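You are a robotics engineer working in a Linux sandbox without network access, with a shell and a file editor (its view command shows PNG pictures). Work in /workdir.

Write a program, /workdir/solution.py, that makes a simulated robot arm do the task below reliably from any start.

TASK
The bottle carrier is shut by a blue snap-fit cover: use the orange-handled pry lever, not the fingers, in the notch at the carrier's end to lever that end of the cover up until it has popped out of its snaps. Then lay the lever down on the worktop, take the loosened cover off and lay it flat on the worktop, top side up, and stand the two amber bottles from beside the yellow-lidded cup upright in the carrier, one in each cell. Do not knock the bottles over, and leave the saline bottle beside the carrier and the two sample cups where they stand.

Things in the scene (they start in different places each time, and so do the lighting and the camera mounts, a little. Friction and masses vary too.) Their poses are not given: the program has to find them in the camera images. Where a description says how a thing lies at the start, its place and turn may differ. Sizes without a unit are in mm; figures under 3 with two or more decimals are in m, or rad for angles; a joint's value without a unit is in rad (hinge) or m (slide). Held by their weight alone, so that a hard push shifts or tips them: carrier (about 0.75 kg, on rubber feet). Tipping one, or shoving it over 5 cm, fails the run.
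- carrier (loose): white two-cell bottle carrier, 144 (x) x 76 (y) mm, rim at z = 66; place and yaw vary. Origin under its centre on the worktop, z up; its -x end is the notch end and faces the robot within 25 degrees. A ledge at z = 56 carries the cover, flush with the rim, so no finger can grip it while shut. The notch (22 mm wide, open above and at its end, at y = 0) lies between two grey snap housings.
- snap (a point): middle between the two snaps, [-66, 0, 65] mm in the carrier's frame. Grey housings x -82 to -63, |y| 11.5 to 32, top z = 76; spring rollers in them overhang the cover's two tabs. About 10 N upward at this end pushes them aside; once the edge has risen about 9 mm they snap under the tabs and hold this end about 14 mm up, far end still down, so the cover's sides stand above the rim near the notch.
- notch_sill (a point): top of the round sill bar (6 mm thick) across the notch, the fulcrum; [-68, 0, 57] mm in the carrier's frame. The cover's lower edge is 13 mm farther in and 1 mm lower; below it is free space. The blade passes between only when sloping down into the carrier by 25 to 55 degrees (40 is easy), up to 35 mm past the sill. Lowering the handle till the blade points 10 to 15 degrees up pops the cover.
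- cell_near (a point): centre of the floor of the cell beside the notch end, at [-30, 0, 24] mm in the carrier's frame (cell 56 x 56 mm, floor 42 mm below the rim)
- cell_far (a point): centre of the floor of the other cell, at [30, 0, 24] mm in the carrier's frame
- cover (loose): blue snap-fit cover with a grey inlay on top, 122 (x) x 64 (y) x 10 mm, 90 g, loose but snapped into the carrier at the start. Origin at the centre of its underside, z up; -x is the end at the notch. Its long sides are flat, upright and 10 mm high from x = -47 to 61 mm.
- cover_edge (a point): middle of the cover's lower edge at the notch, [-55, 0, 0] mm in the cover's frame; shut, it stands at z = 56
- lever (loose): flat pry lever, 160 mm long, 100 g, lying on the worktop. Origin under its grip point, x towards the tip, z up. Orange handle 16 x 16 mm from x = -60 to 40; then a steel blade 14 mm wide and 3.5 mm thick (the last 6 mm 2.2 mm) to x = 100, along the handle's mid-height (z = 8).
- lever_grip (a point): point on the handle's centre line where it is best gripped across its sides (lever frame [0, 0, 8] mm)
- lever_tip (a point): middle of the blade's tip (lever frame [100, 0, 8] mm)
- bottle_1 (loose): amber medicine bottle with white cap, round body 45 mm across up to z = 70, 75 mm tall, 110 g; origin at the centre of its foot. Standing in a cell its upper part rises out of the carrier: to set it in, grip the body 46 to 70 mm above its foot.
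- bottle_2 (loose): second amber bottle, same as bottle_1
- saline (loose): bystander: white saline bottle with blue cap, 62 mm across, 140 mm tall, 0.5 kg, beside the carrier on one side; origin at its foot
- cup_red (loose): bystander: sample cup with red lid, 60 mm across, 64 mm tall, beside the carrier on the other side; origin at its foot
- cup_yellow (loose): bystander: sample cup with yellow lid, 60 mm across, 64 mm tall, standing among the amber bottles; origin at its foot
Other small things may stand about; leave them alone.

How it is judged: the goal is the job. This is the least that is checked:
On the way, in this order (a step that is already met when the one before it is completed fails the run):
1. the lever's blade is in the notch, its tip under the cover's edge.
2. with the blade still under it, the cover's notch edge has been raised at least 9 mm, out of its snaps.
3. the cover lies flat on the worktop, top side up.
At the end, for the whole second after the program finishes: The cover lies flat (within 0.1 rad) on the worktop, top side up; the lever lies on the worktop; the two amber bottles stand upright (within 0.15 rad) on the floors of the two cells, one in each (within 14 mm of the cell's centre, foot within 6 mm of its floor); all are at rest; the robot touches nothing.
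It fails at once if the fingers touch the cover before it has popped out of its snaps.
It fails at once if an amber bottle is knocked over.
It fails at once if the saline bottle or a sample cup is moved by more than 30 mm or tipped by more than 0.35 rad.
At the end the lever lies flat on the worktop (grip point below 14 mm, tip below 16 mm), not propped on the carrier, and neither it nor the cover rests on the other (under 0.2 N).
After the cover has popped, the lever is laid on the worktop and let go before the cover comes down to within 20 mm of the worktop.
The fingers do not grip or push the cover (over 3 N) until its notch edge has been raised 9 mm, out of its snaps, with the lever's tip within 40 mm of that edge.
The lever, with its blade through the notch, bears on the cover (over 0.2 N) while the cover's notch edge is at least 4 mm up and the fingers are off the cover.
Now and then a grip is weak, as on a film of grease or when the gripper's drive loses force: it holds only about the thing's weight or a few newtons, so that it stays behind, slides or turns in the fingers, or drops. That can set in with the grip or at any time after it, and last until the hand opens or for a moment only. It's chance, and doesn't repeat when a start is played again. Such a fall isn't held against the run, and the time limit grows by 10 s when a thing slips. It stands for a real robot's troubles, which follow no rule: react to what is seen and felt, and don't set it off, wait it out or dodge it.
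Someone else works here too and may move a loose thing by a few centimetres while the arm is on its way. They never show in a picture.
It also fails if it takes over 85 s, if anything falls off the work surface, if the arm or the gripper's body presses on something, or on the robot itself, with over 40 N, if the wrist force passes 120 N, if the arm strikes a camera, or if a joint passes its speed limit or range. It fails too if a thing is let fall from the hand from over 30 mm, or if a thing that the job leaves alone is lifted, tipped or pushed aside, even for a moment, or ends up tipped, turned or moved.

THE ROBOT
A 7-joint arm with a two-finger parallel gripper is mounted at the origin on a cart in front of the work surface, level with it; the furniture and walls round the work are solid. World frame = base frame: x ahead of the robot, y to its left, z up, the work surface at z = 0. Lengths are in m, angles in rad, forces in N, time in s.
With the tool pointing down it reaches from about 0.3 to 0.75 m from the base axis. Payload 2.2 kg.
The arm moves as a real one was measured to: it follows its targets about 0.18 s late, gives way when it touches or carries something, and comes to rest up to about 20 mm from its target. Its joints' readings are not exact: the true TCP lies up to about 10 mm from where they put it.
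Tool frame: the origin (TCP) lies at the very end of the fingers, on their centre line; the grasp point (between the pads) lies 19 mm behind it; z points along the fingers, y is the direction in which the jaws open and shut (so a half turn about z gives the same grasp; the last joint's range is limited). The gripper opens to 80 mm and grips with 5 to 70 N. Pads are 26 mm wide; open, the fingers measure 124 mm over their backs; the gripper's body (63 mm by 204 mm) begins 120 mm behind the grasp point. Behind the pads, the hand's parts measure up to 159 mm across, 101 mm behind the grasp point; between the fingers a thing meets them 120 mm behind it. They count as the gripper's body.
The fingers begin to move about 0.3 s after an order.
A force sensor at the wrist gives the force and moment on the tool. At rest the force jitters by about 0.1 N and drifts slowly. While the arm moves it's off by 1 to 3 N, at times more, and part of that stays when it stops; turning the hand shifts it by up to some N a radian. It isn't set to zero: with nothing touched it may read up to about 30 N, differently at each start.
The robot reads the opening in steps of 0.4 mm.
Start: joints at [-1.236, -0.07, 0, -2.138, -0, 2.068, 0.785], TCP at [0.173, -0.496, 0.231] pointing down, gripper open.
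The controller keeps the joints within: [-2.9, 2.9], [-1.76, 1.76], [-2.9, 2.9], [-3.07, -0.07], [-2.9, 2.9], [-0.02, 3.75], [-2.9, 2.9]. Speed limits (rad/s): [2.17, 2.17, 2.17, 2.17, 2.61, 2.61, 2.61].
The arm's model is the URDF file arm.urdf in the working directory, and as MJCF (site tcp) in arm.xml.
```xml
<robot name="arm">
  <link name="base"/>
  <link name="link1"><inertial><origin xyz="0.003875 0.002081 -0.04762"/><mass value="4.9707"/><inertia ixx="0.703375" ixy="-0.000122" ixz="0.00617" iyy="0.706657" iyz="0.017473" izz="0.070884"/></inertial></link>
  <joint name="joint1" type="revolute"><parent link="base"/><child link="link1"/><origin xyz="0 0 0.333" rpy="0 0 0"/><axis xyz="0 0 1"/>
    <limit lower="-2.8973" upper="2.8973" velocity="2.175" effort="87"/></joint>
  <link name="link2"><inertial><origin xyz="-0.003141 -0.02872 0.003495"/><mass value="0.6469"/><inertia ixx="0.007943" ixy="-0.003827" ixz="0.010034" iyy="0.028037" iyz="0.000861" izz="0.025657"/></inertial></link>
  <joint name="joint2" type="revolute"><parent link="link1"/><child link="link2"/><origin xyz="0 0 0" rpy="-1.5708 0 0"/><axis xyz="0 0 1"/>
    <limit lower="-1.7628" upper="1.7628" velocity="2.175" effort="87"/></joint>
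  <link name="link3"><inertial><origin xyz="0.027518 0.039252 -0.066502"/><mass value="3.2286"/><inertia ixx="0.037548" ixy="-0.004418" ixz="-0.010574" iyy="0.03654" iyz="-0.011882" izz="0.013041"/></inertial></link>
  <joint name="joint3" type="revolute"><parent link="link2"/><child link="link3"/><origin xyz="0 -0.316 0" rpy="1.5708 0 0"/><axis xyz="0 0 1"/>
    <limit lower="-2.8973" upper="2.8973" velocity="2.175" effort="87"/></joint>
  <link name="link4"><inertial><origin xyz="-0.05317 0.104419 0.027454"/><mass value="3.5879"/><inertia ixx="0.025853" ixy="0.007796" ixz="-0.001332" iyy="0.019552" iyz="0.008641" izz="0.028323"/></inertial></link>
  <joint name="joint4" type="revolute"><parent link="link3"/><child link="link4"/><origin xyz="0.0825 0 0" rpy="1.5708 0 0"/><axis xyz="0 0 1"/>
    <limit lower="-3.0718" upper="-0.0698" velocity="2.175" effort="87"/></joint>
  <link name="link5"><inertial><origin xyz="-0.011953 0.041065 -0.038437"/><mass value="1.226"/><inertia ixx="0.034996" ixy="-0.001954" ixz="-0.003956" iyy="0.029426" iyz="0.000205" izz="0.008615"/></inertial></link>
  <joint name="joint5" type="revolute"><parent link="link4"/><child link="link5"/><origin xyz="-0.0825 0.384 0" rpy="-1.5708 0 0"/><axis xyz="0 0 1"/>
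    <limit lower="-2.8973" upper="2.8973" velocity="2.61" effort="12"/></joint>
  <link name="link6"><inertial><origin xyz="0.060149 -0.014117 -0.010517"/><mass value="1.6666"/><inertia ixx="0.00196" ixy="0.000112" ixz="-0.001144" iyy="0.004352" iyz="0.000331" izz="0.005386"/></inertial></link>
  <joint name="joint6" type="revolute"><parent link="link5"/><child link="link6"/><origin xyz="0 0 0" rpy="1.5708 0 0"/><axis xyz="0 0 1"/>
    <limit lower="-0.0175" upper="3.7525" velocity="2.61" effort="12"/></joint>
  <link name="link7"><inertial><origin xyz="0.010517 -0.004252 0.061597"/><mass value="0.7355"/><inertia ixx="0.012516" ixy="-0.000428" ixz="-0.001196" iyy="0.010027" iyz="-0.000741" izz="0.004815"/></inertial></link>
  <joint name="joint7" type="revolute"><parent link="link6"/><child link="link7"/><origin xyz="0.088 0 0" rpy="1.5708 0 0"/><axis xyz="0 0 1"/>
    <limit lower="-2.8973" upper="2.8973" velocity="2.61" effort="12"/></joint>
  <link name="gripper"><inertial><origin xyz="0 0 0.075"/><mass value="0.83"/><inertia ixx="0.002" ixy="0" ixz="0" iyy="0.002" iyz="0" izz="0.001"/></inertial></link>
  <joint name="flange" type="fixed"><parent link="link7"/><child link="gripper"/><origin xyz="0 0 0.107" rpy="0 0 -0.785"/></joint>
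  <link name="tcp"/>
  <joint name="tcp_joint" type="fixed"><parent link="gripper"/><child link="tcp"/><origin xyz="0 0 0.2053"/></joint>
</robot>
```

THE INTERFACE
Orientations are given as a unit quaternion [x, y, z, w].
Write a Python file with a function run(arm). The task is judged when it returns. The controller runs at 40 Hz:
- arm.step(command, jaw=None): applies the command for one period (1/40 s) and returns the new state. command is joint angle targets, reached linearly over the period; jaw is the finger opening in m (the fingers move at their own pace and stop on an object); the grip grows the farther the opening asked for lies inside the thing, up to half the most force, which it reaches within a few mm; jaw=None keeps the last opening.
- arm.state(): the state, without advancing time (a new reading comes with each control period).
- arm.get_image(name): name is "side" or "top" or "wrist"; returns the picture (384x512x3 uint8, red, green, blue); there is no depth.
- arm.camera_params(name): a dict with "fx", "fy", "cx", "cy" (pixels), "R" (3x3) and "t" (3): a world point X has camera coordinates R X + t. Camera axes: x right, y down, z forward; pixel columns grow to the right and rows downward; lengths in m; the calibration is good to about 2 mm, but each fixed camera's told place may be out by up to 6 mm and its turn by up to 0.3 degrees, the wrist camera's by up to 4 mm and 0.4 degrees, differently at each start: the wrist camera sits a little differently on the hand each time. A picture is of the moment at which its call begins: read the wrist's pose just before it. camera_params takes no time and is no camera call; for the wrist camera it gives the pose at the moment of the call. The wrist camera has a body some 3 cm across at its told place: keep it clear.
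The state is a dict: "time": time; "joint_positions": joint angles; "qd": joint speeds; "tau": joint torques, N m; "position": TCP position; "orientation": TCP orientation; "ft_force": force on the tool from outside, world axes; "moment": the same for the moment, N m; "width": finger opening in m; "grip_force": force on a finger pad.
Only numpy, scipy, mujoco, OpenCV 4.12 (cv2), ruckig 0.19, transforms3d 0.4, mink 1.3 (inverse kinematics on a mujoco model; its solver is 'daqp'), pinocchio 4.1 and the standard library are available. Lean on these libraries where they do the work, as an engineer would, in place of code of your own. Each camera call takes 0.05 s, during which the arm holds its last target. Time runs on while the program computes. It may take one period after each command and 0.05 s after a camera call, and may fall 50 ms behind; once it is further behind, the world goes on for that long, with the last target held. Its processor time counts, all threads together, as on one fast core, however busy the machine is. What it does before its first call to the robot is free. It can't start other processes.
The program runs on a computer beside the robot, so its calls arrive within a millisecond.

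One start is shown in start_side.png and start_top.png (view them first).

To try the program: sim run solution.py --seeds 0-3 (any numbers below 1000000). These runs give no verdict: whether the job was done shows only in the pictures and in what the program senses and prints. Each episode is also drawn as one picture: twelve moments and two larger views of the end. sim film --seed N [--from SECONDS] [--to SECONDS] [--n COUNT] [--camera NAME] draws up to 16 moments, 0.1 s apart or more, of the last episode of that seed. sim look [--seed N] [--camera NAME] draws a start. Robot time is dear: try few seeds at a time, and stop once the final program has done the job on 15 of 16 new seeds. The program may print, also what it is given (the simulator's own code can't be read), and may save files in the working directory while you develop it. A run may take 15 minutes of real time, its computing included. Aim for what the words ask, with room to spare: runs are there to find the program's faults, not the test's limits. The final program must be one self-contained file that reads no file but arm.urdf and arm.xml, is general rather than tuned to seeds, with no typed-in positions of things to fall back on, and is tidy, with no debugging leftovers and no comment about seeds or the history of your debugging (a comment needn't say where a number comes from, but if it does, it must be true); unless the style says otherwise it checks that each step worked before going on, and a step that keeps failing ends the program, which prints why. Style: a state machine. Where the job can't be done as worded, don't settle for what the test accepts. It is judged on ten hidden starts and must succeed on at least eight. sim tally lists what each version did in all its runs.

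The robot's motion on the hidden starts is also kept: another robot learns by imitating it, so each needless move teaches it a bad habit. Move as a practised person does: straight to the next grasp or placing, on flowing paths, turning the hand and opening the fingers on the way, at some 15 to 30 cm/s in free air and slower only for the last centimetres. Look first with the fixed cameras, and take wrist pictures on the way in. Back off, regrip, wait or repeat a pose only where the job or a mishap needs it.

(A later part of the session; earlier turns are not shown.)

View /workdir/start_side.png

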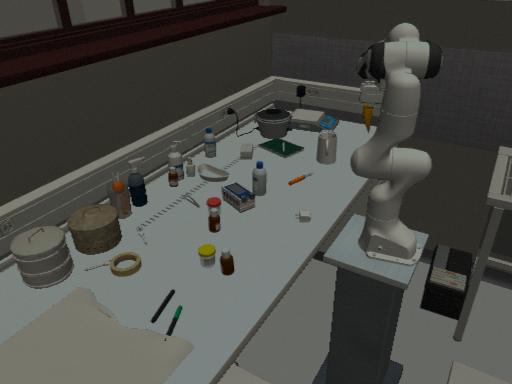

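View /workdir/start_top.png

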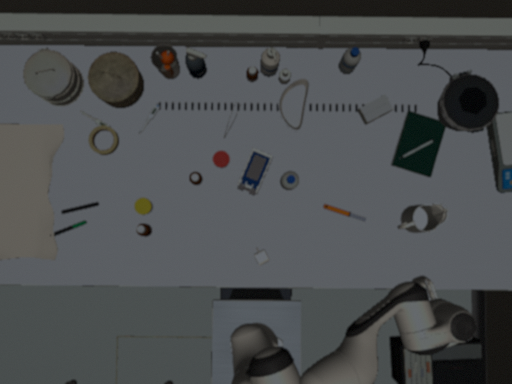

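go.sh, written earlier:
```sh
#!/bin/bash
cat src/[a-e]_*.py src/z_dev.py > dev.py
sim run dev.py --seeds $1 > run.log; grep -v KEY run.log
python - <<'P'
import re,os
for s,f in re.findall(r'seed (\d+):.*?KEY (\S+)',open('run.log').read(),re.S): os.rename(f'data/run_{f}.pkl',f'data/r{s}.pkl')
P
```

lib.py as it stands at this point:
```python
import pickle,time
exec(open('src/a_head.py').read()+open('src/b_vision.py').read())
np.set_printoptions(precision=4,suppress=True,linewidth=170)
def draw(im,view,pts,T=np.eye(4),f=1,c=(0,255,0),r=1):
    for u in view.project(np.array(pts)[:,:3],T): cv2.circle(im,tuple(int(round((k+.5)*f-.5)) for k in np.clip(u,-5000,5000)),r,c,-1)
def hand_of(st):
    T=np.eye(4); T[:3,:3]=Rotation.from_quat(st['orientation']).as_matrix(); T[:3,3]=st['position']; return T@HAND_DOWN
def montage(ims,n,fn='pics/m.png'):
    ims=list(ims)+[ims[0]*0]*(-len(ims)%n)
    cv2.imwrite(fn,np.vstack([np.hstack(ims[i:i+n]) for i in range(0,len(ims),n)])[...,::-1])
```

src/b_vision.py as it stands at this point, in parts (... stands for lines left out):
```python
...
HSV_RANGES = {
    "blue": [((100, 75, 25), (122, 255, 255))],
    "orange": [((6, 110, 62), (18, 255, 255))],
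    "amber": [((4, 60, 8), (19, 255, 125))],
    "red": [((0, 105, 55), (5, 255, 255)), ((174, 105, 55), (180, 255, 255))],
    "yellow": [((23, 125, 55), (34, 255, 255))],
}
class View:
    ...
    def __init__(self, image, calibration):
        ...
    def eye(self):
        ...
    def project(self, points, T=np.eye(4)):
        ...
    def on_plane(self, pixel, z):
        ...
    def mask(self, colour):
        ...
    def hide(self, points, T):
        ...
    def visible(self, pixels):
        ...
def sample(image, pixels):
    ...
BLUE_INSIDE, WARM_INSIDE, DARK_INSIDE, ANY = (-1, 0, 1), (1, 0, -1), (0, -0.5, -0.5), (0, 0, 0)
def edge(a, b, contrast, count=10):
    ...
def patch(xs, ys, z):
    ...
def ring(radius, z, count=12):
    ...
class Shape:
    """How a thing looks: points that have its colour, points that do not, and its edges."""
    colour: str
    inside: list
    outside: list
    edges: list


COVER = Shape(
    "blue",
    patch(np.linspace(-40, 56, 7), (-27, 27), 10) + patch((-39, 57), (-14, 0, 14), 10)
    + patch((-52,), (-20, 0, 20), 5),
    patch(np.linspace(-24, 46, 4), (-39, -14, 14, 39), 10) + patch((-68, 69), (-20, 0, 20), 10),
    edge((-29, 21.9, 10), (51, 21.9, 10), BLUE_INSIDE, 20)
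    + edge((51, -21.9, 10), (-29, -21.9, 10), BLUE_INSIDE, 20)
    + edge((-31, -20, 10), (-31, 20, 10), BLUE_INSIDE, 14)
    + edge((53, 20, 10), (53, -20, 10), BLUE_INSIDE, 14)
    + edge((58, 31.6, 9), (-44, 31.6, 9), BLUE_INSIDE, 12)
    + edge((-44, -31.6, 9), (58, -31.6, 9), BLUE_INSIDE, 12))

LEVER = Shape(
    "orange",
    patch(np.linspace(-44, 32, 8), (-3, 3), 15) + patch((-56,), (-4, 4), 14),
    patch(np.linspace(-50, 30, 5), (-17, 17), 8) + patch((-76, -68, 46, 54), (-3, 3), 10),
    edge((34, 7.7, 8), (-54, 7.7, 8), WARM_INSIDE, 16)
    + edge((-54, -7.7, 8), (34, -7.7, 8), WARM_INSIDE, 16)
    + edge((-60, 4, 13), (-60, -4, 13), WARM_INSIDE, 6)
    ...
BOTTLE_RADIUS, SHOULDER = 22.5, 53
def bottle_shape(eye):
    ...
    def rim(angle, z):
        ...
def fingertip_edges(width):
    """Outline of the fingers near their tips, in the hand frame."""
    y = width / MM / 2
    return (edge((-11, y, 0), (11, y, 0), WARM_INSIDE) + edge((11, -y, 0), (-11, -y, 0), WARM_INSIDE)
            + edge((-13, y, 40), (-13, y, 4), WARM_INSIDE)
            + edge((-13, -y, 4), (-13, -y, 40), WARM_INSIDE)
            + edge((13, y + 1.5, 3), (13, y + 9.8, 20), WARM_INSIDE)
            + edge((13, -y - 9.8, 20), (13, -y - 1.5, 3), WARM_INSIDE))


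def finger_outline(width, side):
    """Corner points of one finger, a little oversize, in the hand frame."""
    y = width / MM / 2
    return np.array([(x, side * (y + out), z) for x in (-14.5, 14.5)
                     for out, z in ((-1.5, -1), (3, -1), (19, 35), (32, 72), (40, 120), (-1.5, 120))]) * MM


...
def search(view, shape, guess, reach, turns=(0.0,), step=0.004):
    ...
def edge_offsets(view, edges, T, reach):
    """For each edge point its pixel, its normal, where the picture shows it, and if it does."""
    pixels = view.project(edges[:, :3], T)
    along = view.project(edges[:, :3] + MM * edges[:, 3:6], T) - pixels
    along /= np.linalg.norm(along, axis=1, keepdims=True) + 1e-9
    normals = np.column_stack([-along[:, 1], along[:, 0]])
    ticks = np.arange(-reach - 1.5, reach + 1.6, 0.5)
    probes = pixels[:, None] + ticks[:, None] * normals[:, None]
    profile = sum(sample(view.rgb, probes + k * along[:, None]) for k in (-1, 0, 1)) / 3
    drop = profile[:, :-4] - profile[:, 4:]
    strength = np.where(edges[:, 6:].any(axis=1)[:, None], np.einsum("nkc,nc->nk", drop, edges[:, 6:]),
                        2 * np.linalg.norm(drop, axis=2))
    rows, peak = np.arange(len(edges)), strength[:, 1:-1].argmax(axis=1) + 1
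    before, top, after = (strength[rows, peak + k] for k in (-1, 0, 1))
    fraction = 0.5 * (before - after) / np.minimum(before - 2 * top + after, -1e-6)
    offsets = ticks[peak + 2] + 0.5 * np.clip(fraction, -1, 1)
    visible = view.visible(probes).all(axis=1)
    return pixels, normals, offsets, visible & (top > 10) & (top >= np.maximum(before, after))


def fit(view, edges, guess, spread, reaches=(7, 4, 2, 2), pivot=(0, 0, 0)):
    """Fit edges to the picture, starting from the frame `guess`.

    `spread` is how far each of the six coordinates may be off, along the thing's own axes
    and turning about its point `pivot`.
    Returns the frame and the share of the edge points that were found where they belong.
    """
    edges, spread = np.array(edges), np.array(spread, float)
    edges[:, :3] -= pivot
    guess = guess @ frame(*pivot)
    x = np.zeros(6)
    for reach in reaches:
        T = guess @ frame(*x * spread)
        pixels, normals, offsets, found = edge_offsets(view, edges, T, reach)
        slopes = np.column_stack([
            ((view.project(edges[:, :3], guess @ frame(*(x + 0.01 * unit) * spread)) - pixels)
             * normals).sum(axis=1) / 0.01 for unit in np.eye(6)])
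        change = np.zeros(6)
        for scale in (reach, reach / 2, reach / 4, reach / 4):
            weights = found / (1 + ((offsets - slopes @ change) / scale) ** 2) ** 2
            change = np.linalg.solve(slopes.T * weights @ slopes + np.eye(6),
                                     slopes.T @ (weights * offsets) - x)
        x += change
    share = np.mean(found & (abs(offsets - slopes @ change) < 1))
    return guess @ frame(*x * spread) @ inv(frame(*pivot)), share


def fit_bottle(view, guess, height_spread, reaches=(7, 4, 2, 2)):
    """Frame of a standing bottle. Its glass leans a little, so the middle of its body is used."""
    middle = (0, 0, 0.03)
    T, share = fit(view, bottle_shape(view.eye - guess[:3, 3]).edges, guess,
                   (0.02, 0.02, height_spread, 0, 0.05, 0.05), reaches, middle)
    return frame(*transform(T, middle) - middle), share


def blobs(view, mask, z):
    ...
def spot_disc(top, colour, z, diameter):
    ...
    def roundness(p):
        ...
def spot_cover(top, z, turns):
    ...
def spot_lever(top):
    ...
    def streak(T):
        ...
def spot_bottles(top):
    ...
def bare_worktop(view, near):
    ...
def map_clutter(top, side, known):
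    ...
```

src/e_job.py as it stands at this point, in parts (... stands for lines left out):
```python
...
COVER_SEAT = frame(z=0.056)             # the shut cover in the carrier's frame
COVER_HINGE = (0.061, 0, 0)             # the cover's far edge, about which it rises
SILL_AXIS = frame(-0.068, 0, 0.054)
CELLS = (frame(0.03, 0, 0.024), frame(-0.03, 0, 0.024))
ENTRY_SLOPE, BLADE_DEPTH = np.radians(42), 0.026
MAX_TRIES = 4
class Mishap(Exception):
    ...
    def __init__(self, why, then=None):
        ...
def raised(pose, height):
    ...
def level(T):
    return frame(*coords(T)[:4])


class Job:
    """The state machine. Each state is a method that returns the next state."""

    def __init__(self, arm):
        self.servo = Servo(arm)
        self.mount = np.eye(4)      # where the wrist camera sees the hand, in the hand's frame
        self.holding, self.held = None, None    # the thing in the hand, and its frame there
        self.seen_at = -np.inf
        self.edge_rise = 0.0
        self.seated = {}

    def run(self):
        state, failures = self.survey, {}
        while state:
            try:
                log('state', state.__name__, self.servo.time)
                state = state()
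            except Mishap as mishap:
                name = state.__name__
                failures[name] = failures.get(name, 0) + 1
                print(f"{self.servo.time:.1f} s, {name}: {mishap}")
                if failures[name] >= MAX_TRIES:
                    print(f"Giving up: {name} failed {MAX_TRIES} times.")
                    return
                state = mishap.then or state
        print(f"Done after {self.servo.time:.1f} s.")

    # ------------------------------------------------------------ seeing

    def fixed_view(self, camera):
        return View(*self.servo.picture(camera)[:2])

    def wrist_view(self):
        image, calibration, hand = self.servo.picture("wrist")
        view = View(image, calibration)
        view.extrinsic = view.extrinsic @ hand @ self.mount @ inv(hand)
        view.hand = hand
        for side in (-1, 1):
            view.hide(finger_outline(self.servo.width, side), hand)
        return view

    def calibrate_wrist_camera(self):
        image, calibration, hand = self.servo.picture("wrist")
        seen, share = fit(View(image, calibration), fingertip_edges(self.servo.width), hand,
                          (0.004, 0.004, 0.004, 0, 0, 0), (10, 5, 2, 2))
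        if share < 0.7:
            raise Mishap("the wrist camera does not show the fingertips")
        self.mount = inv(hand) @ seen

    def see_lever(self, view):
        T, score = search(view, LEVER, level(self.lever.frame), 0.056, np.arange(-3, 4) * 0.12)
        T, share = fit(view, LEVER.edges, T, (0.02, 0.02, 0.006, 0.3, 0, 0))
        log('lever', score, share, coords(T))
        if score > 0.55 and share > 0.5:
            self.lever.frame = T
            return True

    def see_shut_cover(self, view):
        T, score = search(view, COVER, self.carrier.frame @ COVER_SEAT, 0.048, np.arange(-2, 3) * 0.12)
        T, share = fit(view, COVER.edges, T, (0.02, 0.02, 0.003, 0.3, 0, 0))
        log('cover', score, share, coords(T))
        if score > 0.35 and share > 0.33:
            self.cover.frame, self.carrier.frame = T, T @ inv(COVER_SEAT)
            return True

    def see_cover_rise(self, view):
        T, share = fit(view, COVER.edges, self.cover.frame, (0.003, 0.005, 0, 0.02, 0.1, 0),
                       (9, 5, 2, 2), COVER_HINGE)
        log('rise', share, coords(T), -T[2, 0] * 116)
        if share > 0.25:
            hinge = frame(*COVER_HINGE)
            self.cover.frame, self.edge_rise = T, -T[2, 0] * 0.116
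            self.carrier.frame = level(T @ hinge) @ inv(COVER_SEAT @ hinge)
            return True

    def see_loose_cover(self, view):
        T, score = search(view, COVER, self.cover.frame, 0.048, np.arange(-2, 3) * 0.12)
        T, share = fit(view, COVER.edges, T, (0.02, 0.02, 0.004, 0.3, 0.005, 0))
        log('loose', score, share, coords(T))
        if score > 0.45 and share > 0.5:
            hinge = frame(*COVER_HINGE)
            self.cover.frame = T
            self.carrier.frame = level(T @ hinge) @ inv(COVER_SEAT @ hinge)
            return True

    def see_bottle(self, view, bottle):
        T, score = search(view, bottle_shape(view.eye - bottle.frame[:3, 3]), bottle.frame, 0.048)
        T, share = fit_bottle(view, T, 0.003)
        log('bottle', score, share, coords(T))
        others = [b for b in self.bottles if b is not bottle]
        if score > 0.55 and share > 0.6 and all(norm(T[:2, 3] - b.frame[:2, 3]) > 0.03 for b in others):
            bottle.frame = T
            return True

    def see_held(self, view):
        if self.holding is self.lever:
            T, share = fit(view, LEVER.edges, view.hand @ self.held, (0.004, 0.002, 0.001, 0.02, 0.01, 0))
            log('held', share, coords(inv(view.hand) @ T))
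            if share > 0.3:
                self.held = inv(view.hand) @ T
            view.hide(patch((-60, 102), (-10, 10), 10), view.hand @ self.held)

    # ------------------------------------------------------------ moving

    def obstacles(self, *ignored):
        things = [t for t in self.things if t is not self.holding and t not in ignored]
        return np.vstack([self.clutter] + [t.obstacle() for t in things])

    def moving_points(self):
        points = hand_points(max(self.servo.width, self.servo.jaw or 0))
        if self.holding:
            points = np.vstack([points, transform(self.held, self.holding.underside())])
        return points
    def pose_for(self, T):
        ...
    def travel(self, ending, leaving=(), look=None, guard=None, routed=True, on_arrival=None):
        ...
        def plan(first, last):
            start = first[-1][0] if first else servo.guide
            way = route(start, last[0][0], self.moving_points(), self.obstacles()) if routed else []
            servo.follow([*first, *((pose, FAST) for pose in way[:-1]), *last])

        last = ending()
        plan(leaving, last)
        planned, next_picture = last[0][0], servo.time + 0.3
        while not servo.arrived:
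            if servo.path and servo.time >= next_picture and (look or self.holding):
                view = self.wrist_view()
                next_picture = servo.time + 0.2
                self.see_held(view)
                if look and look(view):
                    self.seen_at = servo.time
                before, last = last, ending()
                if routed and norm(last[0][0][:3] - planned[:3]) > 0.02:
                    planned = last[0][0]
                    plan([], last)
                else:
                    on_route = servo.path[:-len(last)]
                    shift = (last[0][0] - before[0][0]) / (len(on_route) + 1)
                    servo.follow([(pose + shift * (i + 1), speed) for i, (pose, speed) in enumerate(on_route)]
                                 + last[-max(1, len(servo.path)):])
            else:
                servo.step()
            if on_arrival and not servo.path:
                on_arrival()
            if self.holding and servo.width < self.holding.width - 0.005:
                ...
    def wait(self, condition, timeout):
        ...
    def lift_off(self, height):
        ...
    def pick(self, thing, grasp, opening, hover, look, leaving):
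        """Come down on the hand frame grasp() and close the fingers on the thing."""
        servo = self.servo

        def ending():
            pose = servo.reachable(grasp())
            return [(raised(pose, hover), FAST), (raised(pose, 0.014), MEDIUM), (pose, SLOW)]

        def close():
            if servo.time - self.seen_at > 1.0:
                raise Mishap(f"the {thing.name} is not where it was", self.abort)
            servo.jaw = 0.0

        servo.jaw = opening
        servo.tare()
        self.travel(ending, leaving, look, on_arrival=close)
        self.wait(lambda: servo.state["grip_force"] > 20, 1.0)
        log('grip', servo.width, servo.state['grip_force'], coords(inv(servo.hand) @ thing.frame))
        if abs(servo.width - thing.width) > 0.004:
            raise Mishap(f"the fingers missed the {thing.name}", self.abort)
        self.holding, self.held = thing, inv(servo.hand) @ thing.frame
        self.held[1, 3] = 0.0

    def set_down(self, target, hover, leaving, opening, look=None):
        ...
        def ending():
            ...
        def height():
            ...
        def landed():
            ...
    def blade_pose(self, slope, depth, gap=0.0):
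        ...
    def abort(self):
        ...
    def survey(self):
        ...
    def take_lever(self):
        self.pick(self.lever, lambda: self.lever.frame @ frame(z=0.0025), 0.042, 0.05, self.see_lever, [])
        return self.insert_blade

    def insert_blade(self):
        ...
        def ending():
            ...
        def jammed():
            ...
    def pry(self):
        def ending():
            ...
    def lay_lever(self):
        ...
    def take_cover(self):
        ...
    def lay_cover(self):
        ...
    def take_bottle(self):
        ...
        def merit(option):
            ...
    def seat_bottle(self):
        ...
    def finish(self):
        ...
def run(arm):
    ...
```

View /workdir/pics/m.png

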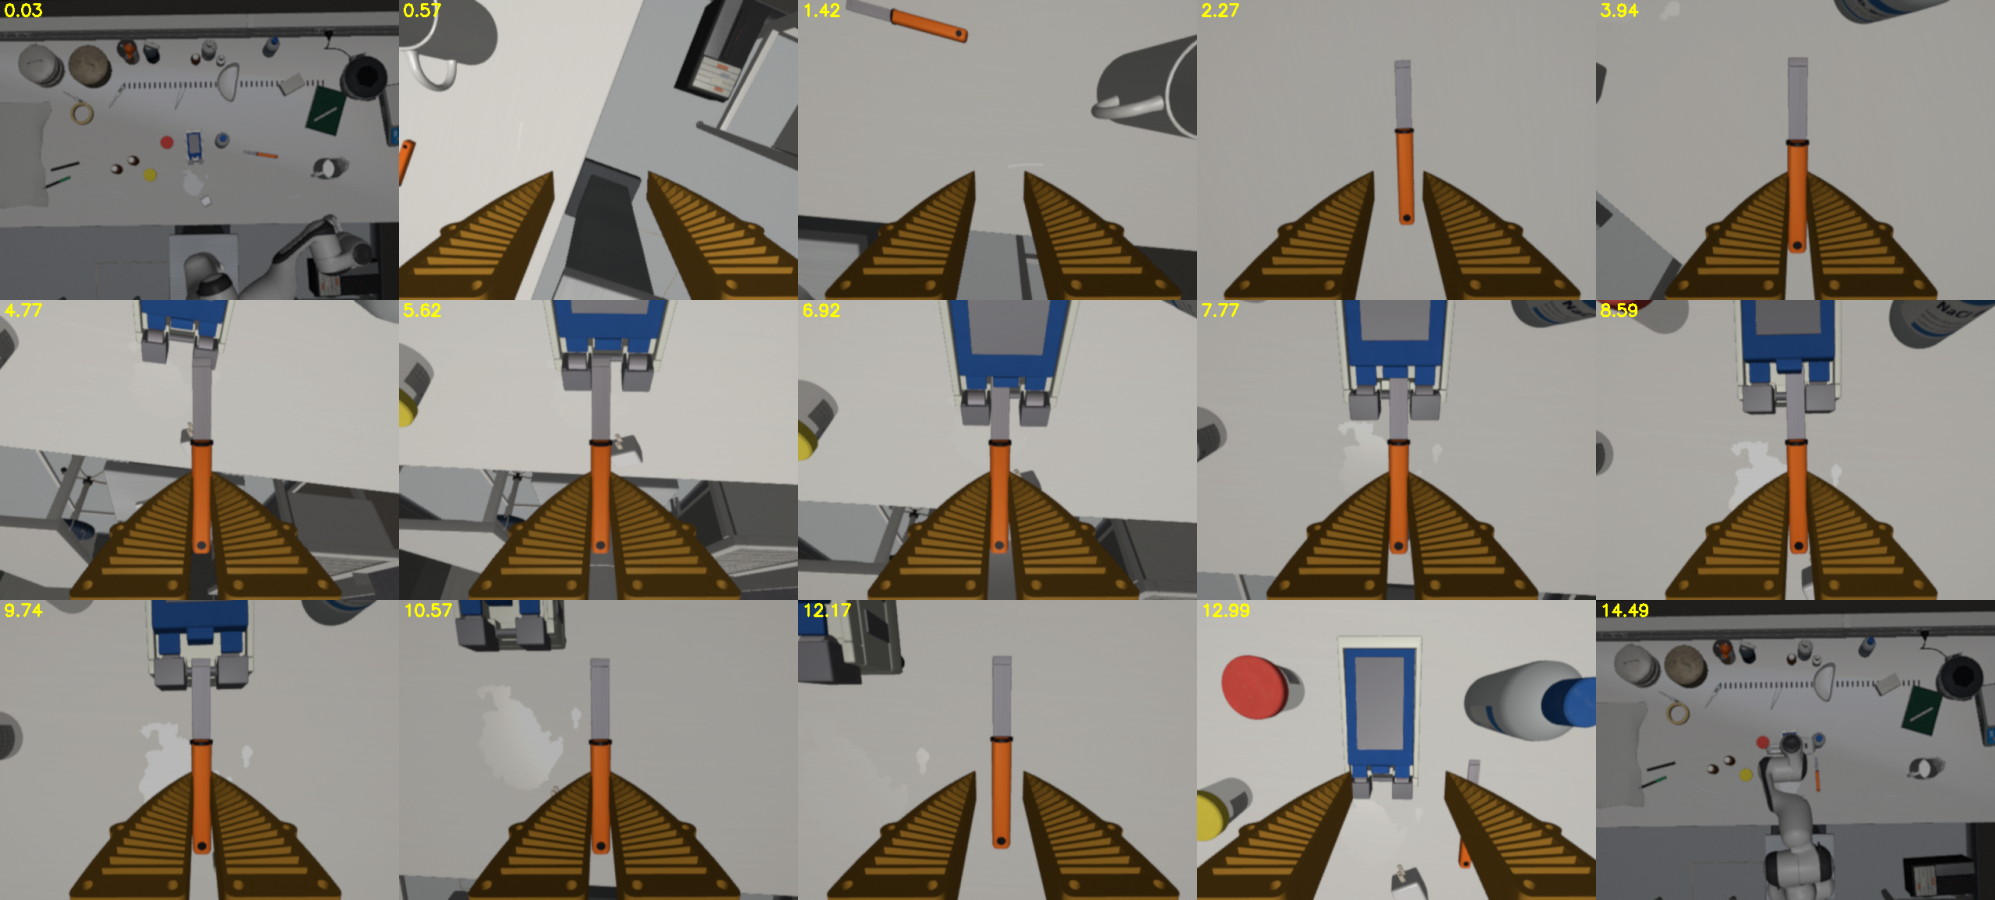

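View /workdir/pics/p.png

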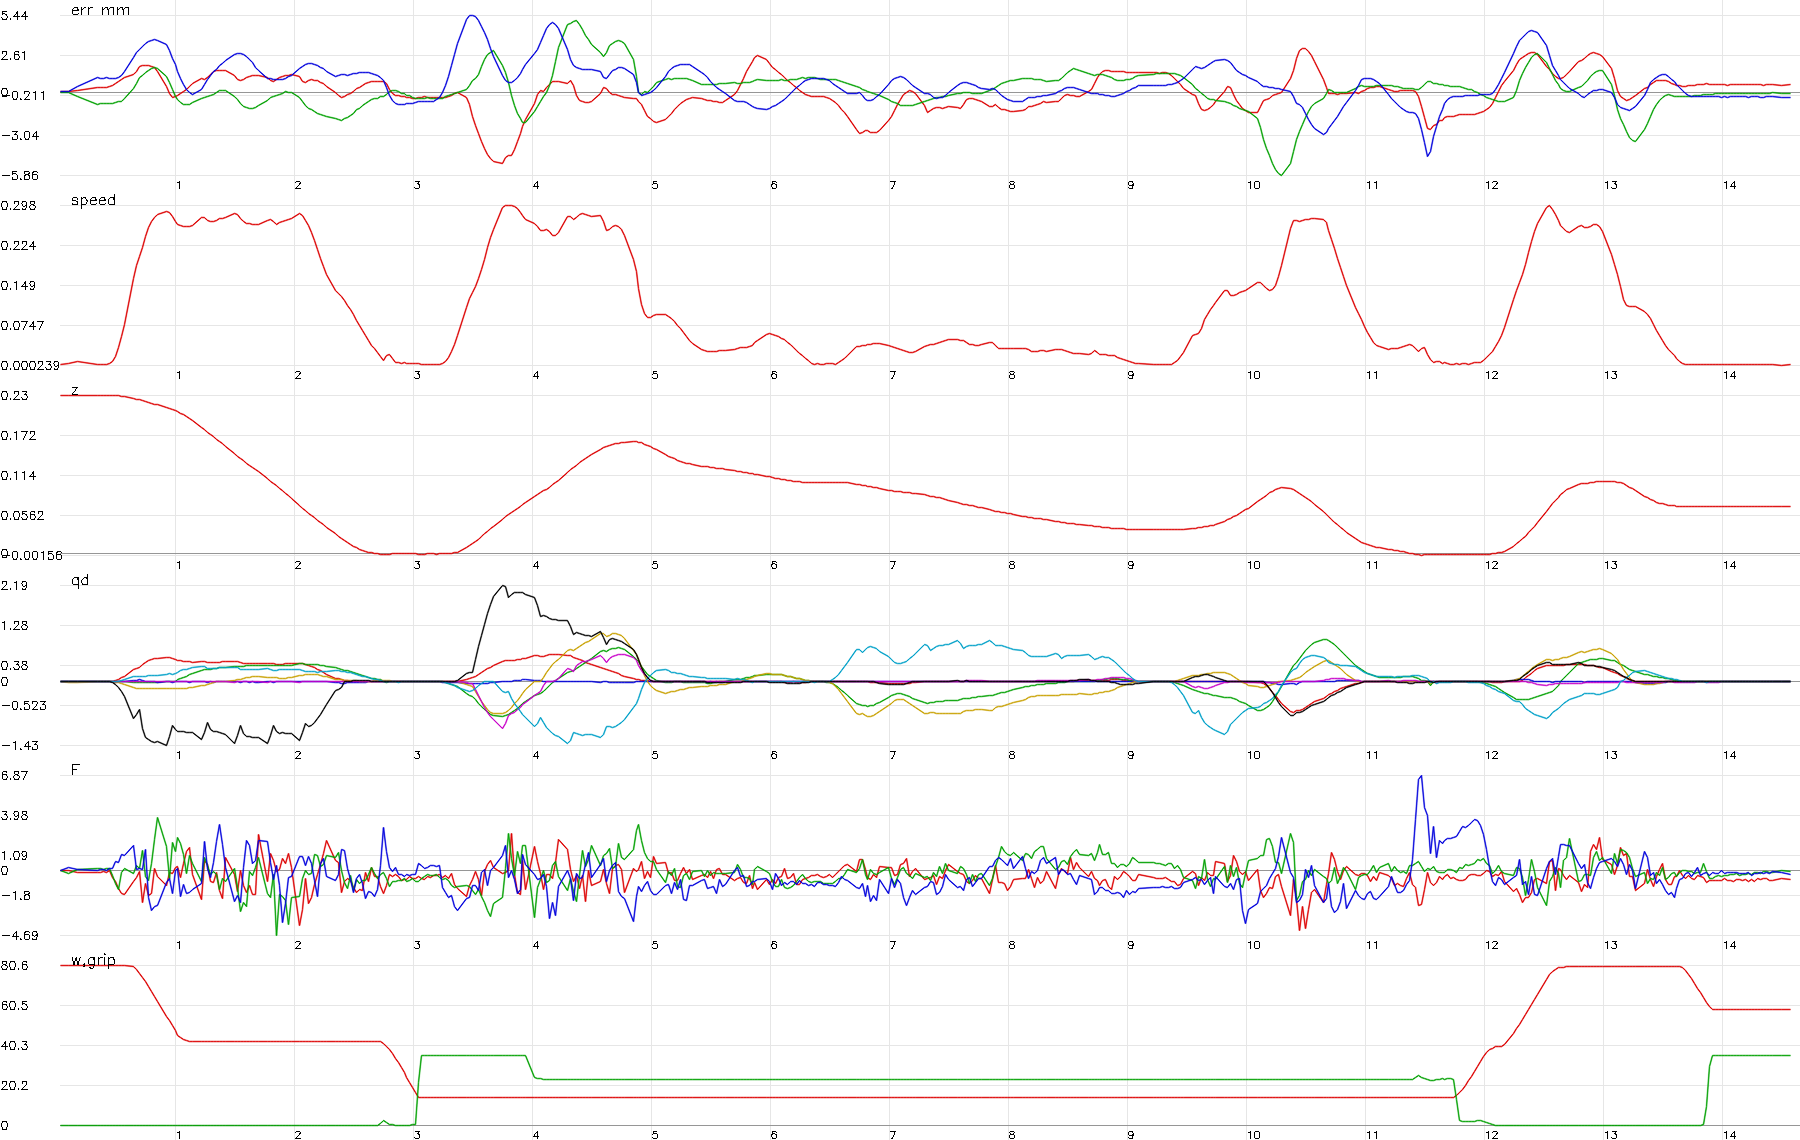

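```bash
cd /workdir; cat >> lib.py <<'E'
class Run:
    def __init__(s,seed): s.L,s.S,s.P,s.mount=pickle.load(open(f'data/r{seed}.pkl','rb'))
    def view(s,t,name='wrist'):
        n,im,p,st=min((p for p in s.P if p[0]==name),key=lambda p:abs(p[3]['time']-t)); v=View(im,p); v.im=im; H=v.hand=hand_of(st); v.t=st['time']; v.width=st['width']
        if name=='wrist':
            v.extrinsic=v.extrinsic@H@s.mount@inv(H)
            for sd in (-1,1): v.hide(finger_outline(st['width'],sd),H)
        return v
def zoom(v,c,f=5,size=(700,600),items=(),g=1.4):
    im=np.clip(cv2.resize(v.im,None,fx=f,fy=f,interpolation=cv2.INTER_CUBIC)*g,0,255).astype('u1')
    for pts,T,*col in items: draw(im,v,pts,T,f,*col)
    x,y=int(np.clip(c[0]*f-size[0]/2,0,512*f-size[0])),int(np.clip(c[1]*f-size[1]/2,0,384*f-size[1]))
    return im[y:y+size[1],x:x+size[0]].copy()
E
cat > t1.py <<'E'
from lib import *
r=Run(3); ims=[]
hs=sum([edge((-82,s*32,76),(-82,s*11.5,76),ANY)+edge((-82,s*32,76),(-63,s*32,76),ANY)+edge((-82,s*11.5,76),(-63,s*11.5,76),ANY) for s in (-1,1)],[])+edge((-68,-11,57),(-68,11,57),ANY)
tabs=edge((-47,-32,10),(-47,32,10),ANY,30)+edge((-55,-8,4),(-55,8,4),ANY)+sum([edge((-47,s*13,4),(-61,s*13,4),ANY)+edge((-47,s*27,4),(-61,s*27,4),ANY) for s in (-1,1)],[])
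for t in (5.05,5.9,7.5,9.5):
    v=r.view(t); T,sh=fit(v,COVER.edges,frame(.559,{5.05:.022,5.9:.0236,7.5:.0278,9.5:.036}[t],.0553,.066),(.01,.01,.0005,.01,0,0)); print(coords(T),sh)
    ims.append(zoom(v,(256,70),items=[(hs,T@frame(z=-.056)),(tabs,T,(255,255,0)),(COVER.edges,T,(255,0,0))]))
for t in (13,13.27,14.4):
    v=r.view(t); T,sh=fit(v,COVER.edges,frame(.56,.029,.0615,.066,.1),(.01,.01,.01,.1,.1,.1)); print(coords(T),sh)
ims.append(zoom(r.view(13.27),(256,220)))
ims.append(zoom(v,(256,200)))
montage(ims,3)
E
python t1.py
```

View /workdir/pics/m.png

```text
[ 0.5587  0.0222  0.0553  0.0619 -0.      0.    ] 0.21739130434782608
[ 0.5586  0.0238  0.0553  0.0632 -0.      0.    ] 0.2826086956521739
[ 0.559   0.0278  0.0553  0.0661 -0.      0.    ] 0.3695652173913043
[ 0.559   0.036   0.0553  0.0674 -0.      0.    ] 0.10869565217391304
[ 0.56    0.0288  0.0615  0.0652  0.0895 -0.0172] 1.0
[ 0.5606  0.0289  0.0618  0.0652  0.1025 -0.0159] 1.0
[ 0.5603  0.0294  0.0614  0.067   0.1018 -0.0048] 0.9130434782608695
```

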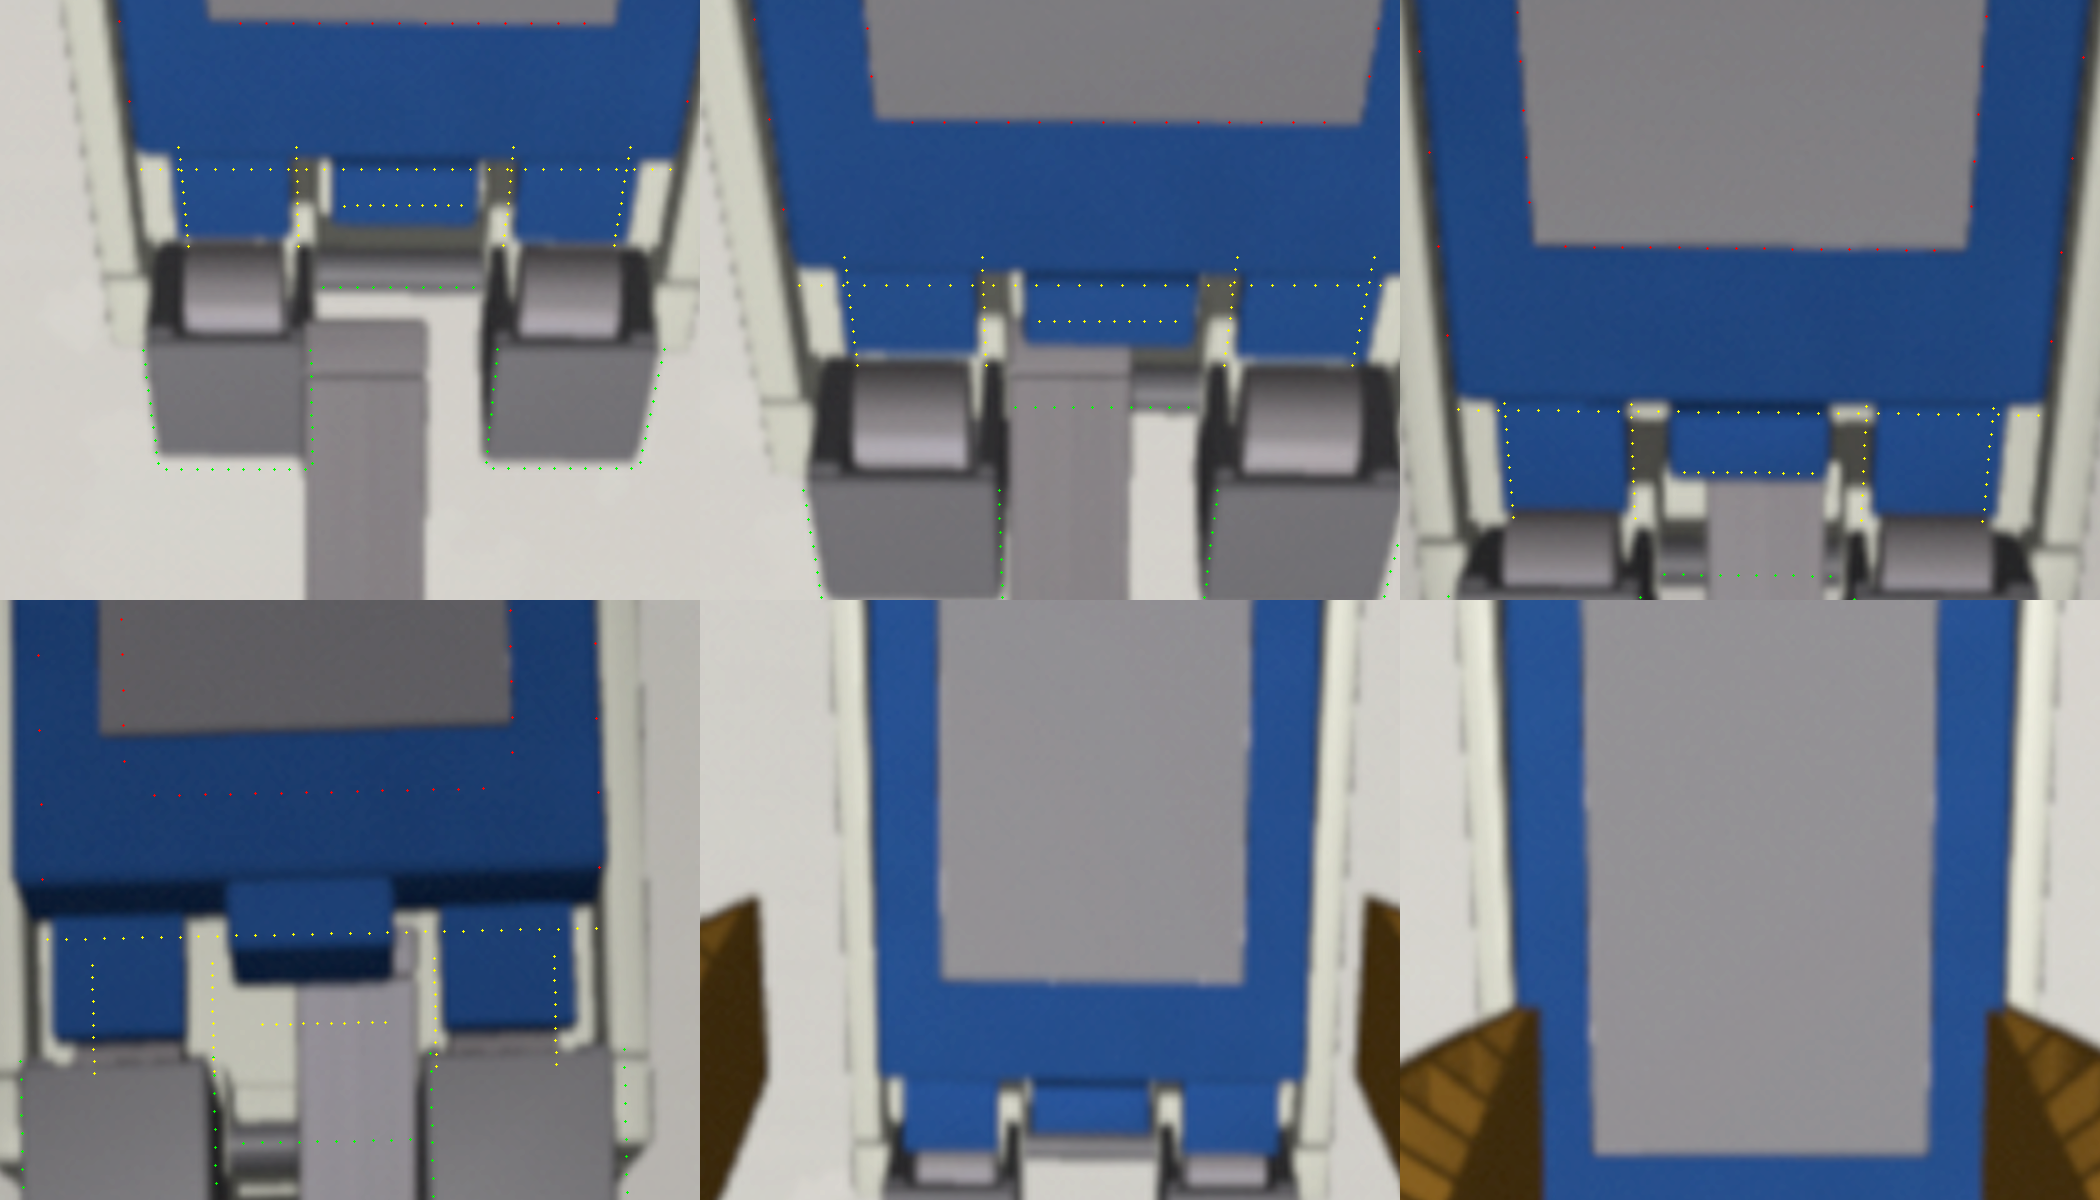

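```bash
cd /workdir; python - <<'E'
s=open('src/b_vision.py').read()
a=s.index('COVER = Shape('); b=s.index('LEVER = Shape(')
s=s[:a]+'''def mirrored(a, b, contrast, count=10):
    """An edge and its mirror image in the plane y = 0."""
    return edge(a, b, contrast, count) + edge((b[0], -b[1], b[2]), (a[0], -a[1], a[2]), contrast, count)


COVER = Shape(
    "blue",
    patch((-43, -37, -26, -12, 8, 30, 50), (-27, 27), 10) + patch((-43, -37, 56), (-14, 0, 14), 10)
    + patch((-52,), (-21, 21), 4),
    patch((-40, -26, -12, 16, 46), (-38, 38), 10) + patch((-26, -12, 16, 46), (-15, 15), 10)
    + patch((-67, 69), (-20, 20), 10),
    mirrored((-30, 21.9, 10), (50, 21.9, 10), BLUE_INSIDE, 20)
    + edge((-32, -20, 10), (-32, 20, 10), BLUE_INSIDE, 14)
    + edge((52, 20, 10), (52, -20, 10), BLUE_INSIDE, 14)
    + mirrored((58, 31.6, 9), (-45, 31.6, 9), BLUE_INSIDE, 16)
    + mirrored((-50, 28, 4), (-55, 28, 4), BLUE_INSIDE, 3)
    + mirrored((-55, 13.5, 4), (-50, 13.5, 4), BLUE_INSIDE, 3))
HOUSING_EDGES = (mirrored((-82, 30, 20), (-82, 13.5, 20), ANY, 6)      # in the shut cover's frame
                 + mirrored((-73, 32, 20), (-81, 32, 20), ANY, 4))

'''+s[b:]
a=s.index('    return (edge((-11, y, 0)'); b=s.index('def finger_outline')
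s=s[:a]+'''    return (mirrored((-11, y, 0), (11, y, 0), WARM_INSIDE) + mirrored((-13, y, 40), (-13, y, 4), WARM_INSIDE)
            + mirrored((13, y + 1.5, 3), (13, y + 9.8, 20), WARM_INSIDE))


'''+s[b:]
s=s.replace("return pixels, normals, offsets, visible & (top > 10) & (top >= np.maximum(before, after))","return pixels, normals, offsets, visible & (top > 10) & (top >= np.maximum(before, after)), visible")
s=s.replace("pixels, normals, offsets, found = edge_offsets","pixels, normals, offsets, found, visible = edge_offsets")
s=s.replace("share = np.mean(found & (abs(offsets - slopes @ change) < 1))","share = np.sum(found & (abs(offsets - slopes @ change) < 1)) / max(visible.sum(), 0.3 * len(edges))")
s=s.replace("the share of the edge points that","the share of the visible edge points that")
open('src/b_vision.py','w').write(s)
E
cat > t1.py <<'E'
from lib import *
r=Run(3); ims=[]
def res(v,E,T,groups):
    o=edge_offsets(v,np.array(E),T,2); a=0; out=[]
    for n in groups: k=o[3][a:a+n]; out.append(round(float(o[2][a:a+n][k].mean()),2) if k.any() else None); a+=n
    return out
for t in (4.77,5.05,5.35,5.6,5.9,6.65,6.9,7.2,7.5):
    v=r.view(t); T,sc=search(v,COVER,frame(.559,.024,.0553,.066),.048,np.arange(-2,3)*.12); E=COVER.edges+HOUSING_EDGES; T,sh=fit(v,E,T,(.01,.01,.003,.3,0,0)); print(t,round(sc,2),coords(T),round(sh,2),res(v,E,T,[20,20,14,14,16,16,3,3,3,3,6,6,4,4]))
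G=[16,16,6,6,10,10,6]
for t in (2,2.27,3.37,3.67,3.94,4.2,10.5,12.17):
    v=r.view(t); 
    if 3<t<12: T,sh=fit(v,LEVER.edges,v.hand@frame(z=-.0005),(.01,.01,0,.1,0,0))
    else: T,sc=search(v,LEVER,frame(.5,-.279,-.001,1.417) if t<3 else frame(*v.hand[:2,3],-.001,coords(v.hand)[3]),.03); T,sh=fit(v,LEVER.edges,T,(.01,.01,0,.1,0,0))
    print(t,coords(inv(v.hand)@T),res(v,LEVER.edges,T,G))
E
python t1.py
```

```text
4.77 0.33 [ 0.5609  0.0221  0.0551  0.0676 -0.      0.    ] 0.83 [None, None, None, None, -0.18, 0.01, 0.23, 0.67, -0.19, -0.74, 0.01, -0.16, -0.13, -0.86]
5.05 0.46 [ 0.5595  0.0218  0.0546  0.0508 -0.      0.    ] 0.93 [-1.02, 0.02, -0.09, None, 0.42, 0.14, 0.17, 1.03, -0.34, -0.9, -0.55, -0.0, -0.65, 0.01]
5.35 0.46 [ 0.5594  0.0228  0.0547  0.0539 -0.      0.    ] 0.89 [-0.64, -0.03, 0.04, None, 0.13, 0.31, 0.06, 1.22, -0.26, -1.03, -0.65, -0.0, -0.94, -0.1]
5.6 0.46 [ 0.5593  0.0231  0.0545  0.053  -0.      0.    ] 0.85 [-0.96, 0.01, -0.06, None, 0.23, 0.28, 0.12, 1.34, -0.42, -1.12, -0.65, -0.03, -1.01, -0.02]
5.9 0.47 [ 0.5605  0.0294  0.0549  0.2801 -0.      0.    ] 0.17 [0.12, -0.16, 0.1, None, 0.45, 0.35, None, 0.08, None, None, -1.11, None, -0.65, None]
6.65 0.59 [ 0.5595  0.0242  0.055   0.0664 -0.      0.    ] 0.87 [-0.54, -0.05, -0.15, None, -0.11, -0.02, 0.22, 0.66, -0.61, -0.52, -1.54, -0.06, -0.42, -1.26]
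6.9 0.59 [ 0.5597  0.025   0.0548  0.0631 -0.      0.    ] 0.96 [-0.49, -0.06, 0.03, None, -0.09, 0.06, 0.09, 0.84, -0.49, -0.75, -1.06, -0.04, -0.73, -0.75]
7.2 0.59 [ 0.5596  0.026   0.0545  0.0616 -0.      0.    ] 0.91 [-0.5, -0.01, -0.04, None, -0.09, 0.15, -0.11, 1.07, -0.33, -1.09, -0.63, 0.04, -0.83, -0.35]
7.5 0.59 [ 0.5599  0.0277  0.0546  0.0629 -0.      0.    ] 0.96 [-0.45, -0.12, -0.05, None, -0.1, 0.03, -0.03, 0.88, -0.21, -1.14, -0.27, 0.1, -0.85, -0.28]
2 [ 0.0629 -0.018  -0.0816  0.4334  0.002  -0.0006] [-0.42, -0.25, -2.22, 0.01, 0.11, 0.08, -1.81]
2.27 [ 0.0037 -0.007  -0.0398  0.037   0.0031 -0.0008] [-0.31, -0.24, -1.36, 0.16, 0.07, 0.07, -0.65]
3.37 [ 0.0013  0.     -0.0005  0.0012  0.     -0.    ] [-0.3, -0.34, -1.45, 0.01, -0.09, -0.1, -1.77]
3.67 [ 0.0013  0.     -0.0005  0.0014 -0.     -0.    ] [-0.27, -0.33, -1.23, -0.02, -0.11, -0.09, -1.68]
3.94 [ 0.0012 -0.     -0.0005  0.0014  0.      0.    ] [-0.22, -0.33, -1.21, 0.14, -0.11, -0.09, -1.47]
4.2 [ 0.0012 -0.     -0.0005  0.0006  0.     -0.    ] [-0.22, -0.31, -1.06, 0.0, -0.16, -0.18, -1.63]
10.5 [ 0.0019 -0.     -0.0005  0.0087  0.      0.    ] [-0.35, -0.41, 0.79, 0.22, -0.25, -0.22, None]
12.17 [ 0.0023 -0.0015 -0.0053  0.0008  0.0374  0.0006] [-0.24, -0.22, None, -0.02, 0.1, 0.09, 0.01]
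```

```bash
cd /workdir; python - <<'E'
s=open('src/b_vision.py').read()
s=s.replace("21.9","22").replace("(-50, 28, 4), (-55, 28, 4)","(-50, 28.3, 4), (-55, 28.3, 4)").replace("(-55, 13.5, 4), (-50, 13.5, 4)","(-55, 13.9, 4), (-50, 13.9, 4)").replace("(-82, 30, 20), (-82, 13.5, 20)","(-81.8, 30, 20), (-81.8, 13.5, 20)").replace("(-73, 32, 20), (-81, 32, 20)","(-73, 31.6, 20), (-81, 31.6, 20)")
a=s.index("HOUSING_EDGES ="); b=s.index("LEVER = Shape")
s=s[:a]+'''
SHUT_COVER = Shape(     # with the snap housings beside it
    "blue", COVER.inside, COVER.outside,
    COVER.edges + mirrored((-81.8, 30, 20), (-81.8, 13.5, 20), ANY, 6)
    + mirrored((-73, 31.6, 20), (-81, 31.6, 20), ANY, 4))

'''+s[b:]
s=s.replace('''def fit_bottle(''','''def locate(view, shape, guess, spread, reach=0.056, turns=(0, 0.12, -0.12, 0.24, -0.24, 0.36, -0.36)):
    """Frame of a thing that is at `guess` or has been moved a little, or None."""
    T, share = fit(view, shape.edges, guess, spread)
    if share < 0.8:
        matches = sorted((search(view, shape, guess, reach, [turn]) for turn in turns), key=lambda m: -m[1])
        fits = [fit(view, shape.edges, match, spread) for match, _ in matches[:3]]
        T, share = max([(T, share), *fits], key=lambda result: result[1])
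    score = search(view, shape, T, 0)[1]
    log('locate', shape.colour, score, share, coords(T))
    return T if share > 0.65 and score > 0.3 else None


def fit_bottle(''')
open('src/b_vision.py','w').write(s)
s=open('src/e_job.py').read()
a=s.index("    def see_lever("); b=s.index("    def see_cover_rise")
s=s[:a]+'''    def see_lever(self, view):
        close = norm(view.hand[:2, 3] - self.lever.frame[:2, 3]) < 0.1
        T = locate(view, LEVER, level(self.lever.frame), (0.02, 0.02, 0.006 * close, 0.3, 0, 0))
        if T is not None:
            self.lever.frame = T
            return True

    def see_shut_cover(self, view):
        T = locate(view, SHUT_COVER, self.carrier.frame @ COVER_SEAT, (0.02, 0.02, 0.003, 0.1, 0, 0))
        if T is not None:
            self.cover.frame, self.carrier.frame = T, T @ inv(COVER_SEAT)
            return True

'''+s[b:]
s=s.replace("if share > 0.25:","if share > 0.6:")
a=s.index("        T, score = search(view, COVER, self.cover.frame"); b=s.index("            hinge = frame(*COVER_HINGE)\n            self.cover.frame = T\n")
s=s[:a]+'''        T = locate(view, COVER, self.cover.frame, (0.02, 0.02, 0.004, 0.3, 0.01, 0))
        if T is not None:
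'''+s[b:]
a=s.index("    def see_held("); b=s.index("    # ------------------------------------------------------------ moving")
s=s[:a]+'''    def see_held(self, view):
        if self.holding is self.lever:
            T, share = fit(view, LEVER.edges, view.hand @ self.grip, (0.004, 0.002, 0.002, 0.02, 0.01, 0))
            log('held', share, coords(inv(view.hand) @ T))
            if share > 0.5:
                self.held = inv(view.hand) @ T
            view.hide(patch((-60, 102), (-9, 9), 10), view.hand @ self.held)
        elif self.holding is self.cover:
            T, share = fit(view, COVER.edges, view.hand @ self.grip, (0.004, 0.002, 0.003, 0.03, 0.1, 0.01))
            log('held', share, coords(inv(view.hand) @ T))
            if share > 0.5:
                self.held = inv(view.hand) @ T

'''+s[b:]
s=s.replace("self.held[1, 3] = 0.0\n","self.held[1, 3] = 0.0\n        self.grip = self.held\n")
s=s.replace("if abs(servo.width - thing.width) > 0.004:","if not -0.008 < servo.width - thing.width < 0.003:").replace("servo.width < self.holding.width - 0.005","servo.width < self.holding.width - 0.009")
s=s.replace("self.lever.frame @ frame(z=0.0025)","self.lever.frame @ frame(0.008, 0, 0.0045)")
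s=s.replace("frame(0.008, 0, 0.0045), 0.042","frame(0.008, 0, 0.0045), 0.044")
open('src/e_job.py','w').write(s)
E
sed -i 's/^import pickle,time/import pickle,time\ndef log(*a): pass/' lib.py
./go.sh 0-3
```

```text
seed 0: ran (27.27 s, 0.09 s of it while the program computed)
  peaks (forces smoothed over 0.04 s; joint_speed as a share of its limit): {'wrist_N': 14.45, 'joint_speed': 0.6}
  printed:
    25.2 s, seat_bottle: the bottle slipped out
    Done after 26.0 s.
seed 1: ran (31.77 s, 0.15 s of it while the program computed)
  peaks (forces smoothed over 0.04 s; joint_speed as a share of its limit): {'wrist_N': 12.44, 'joint_speed': 0.61}
  printed:
    Done after 30.4 s.
seed 2: ran (21.04 s, 0.09 s of it while the program computed)
  peaks (forces smoothed over 0.04 s; joint_speed as a share of its limit): {'wrist_N': 11.99, 'joint_speed': 0.64}; upsets: ['lever was moved 19 mm at 1.6 s']
  printed:
    19.0 s, seat_bottle: the bottle slipped out
    Done after 19.7 s.
seed 3: ran (5.58 s, 0.08 s of it while the program computed)
  peaks (forces smoothed over 0.04 s; joint_speed as a share of its limit): {'wrist_N': 12.04, 'joint_speed': 0.55}; upsets: ['lever was moved 25 mm at 1.2 s']
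  printed:
    3.6 s, insert_blade: the lever slipped out
    Done after 4.3 s.
seed 0 drawn, picture: /workdir/pics/film_69_0.png
seed 1 drawn, picture: /workdir/pics/film_69_1.png
seed 2 drawn, picture: /workdir/pics/film_69_2.png
seed 3 drawn, picture: /workdir/pics/film_69_3.png
4 run
```

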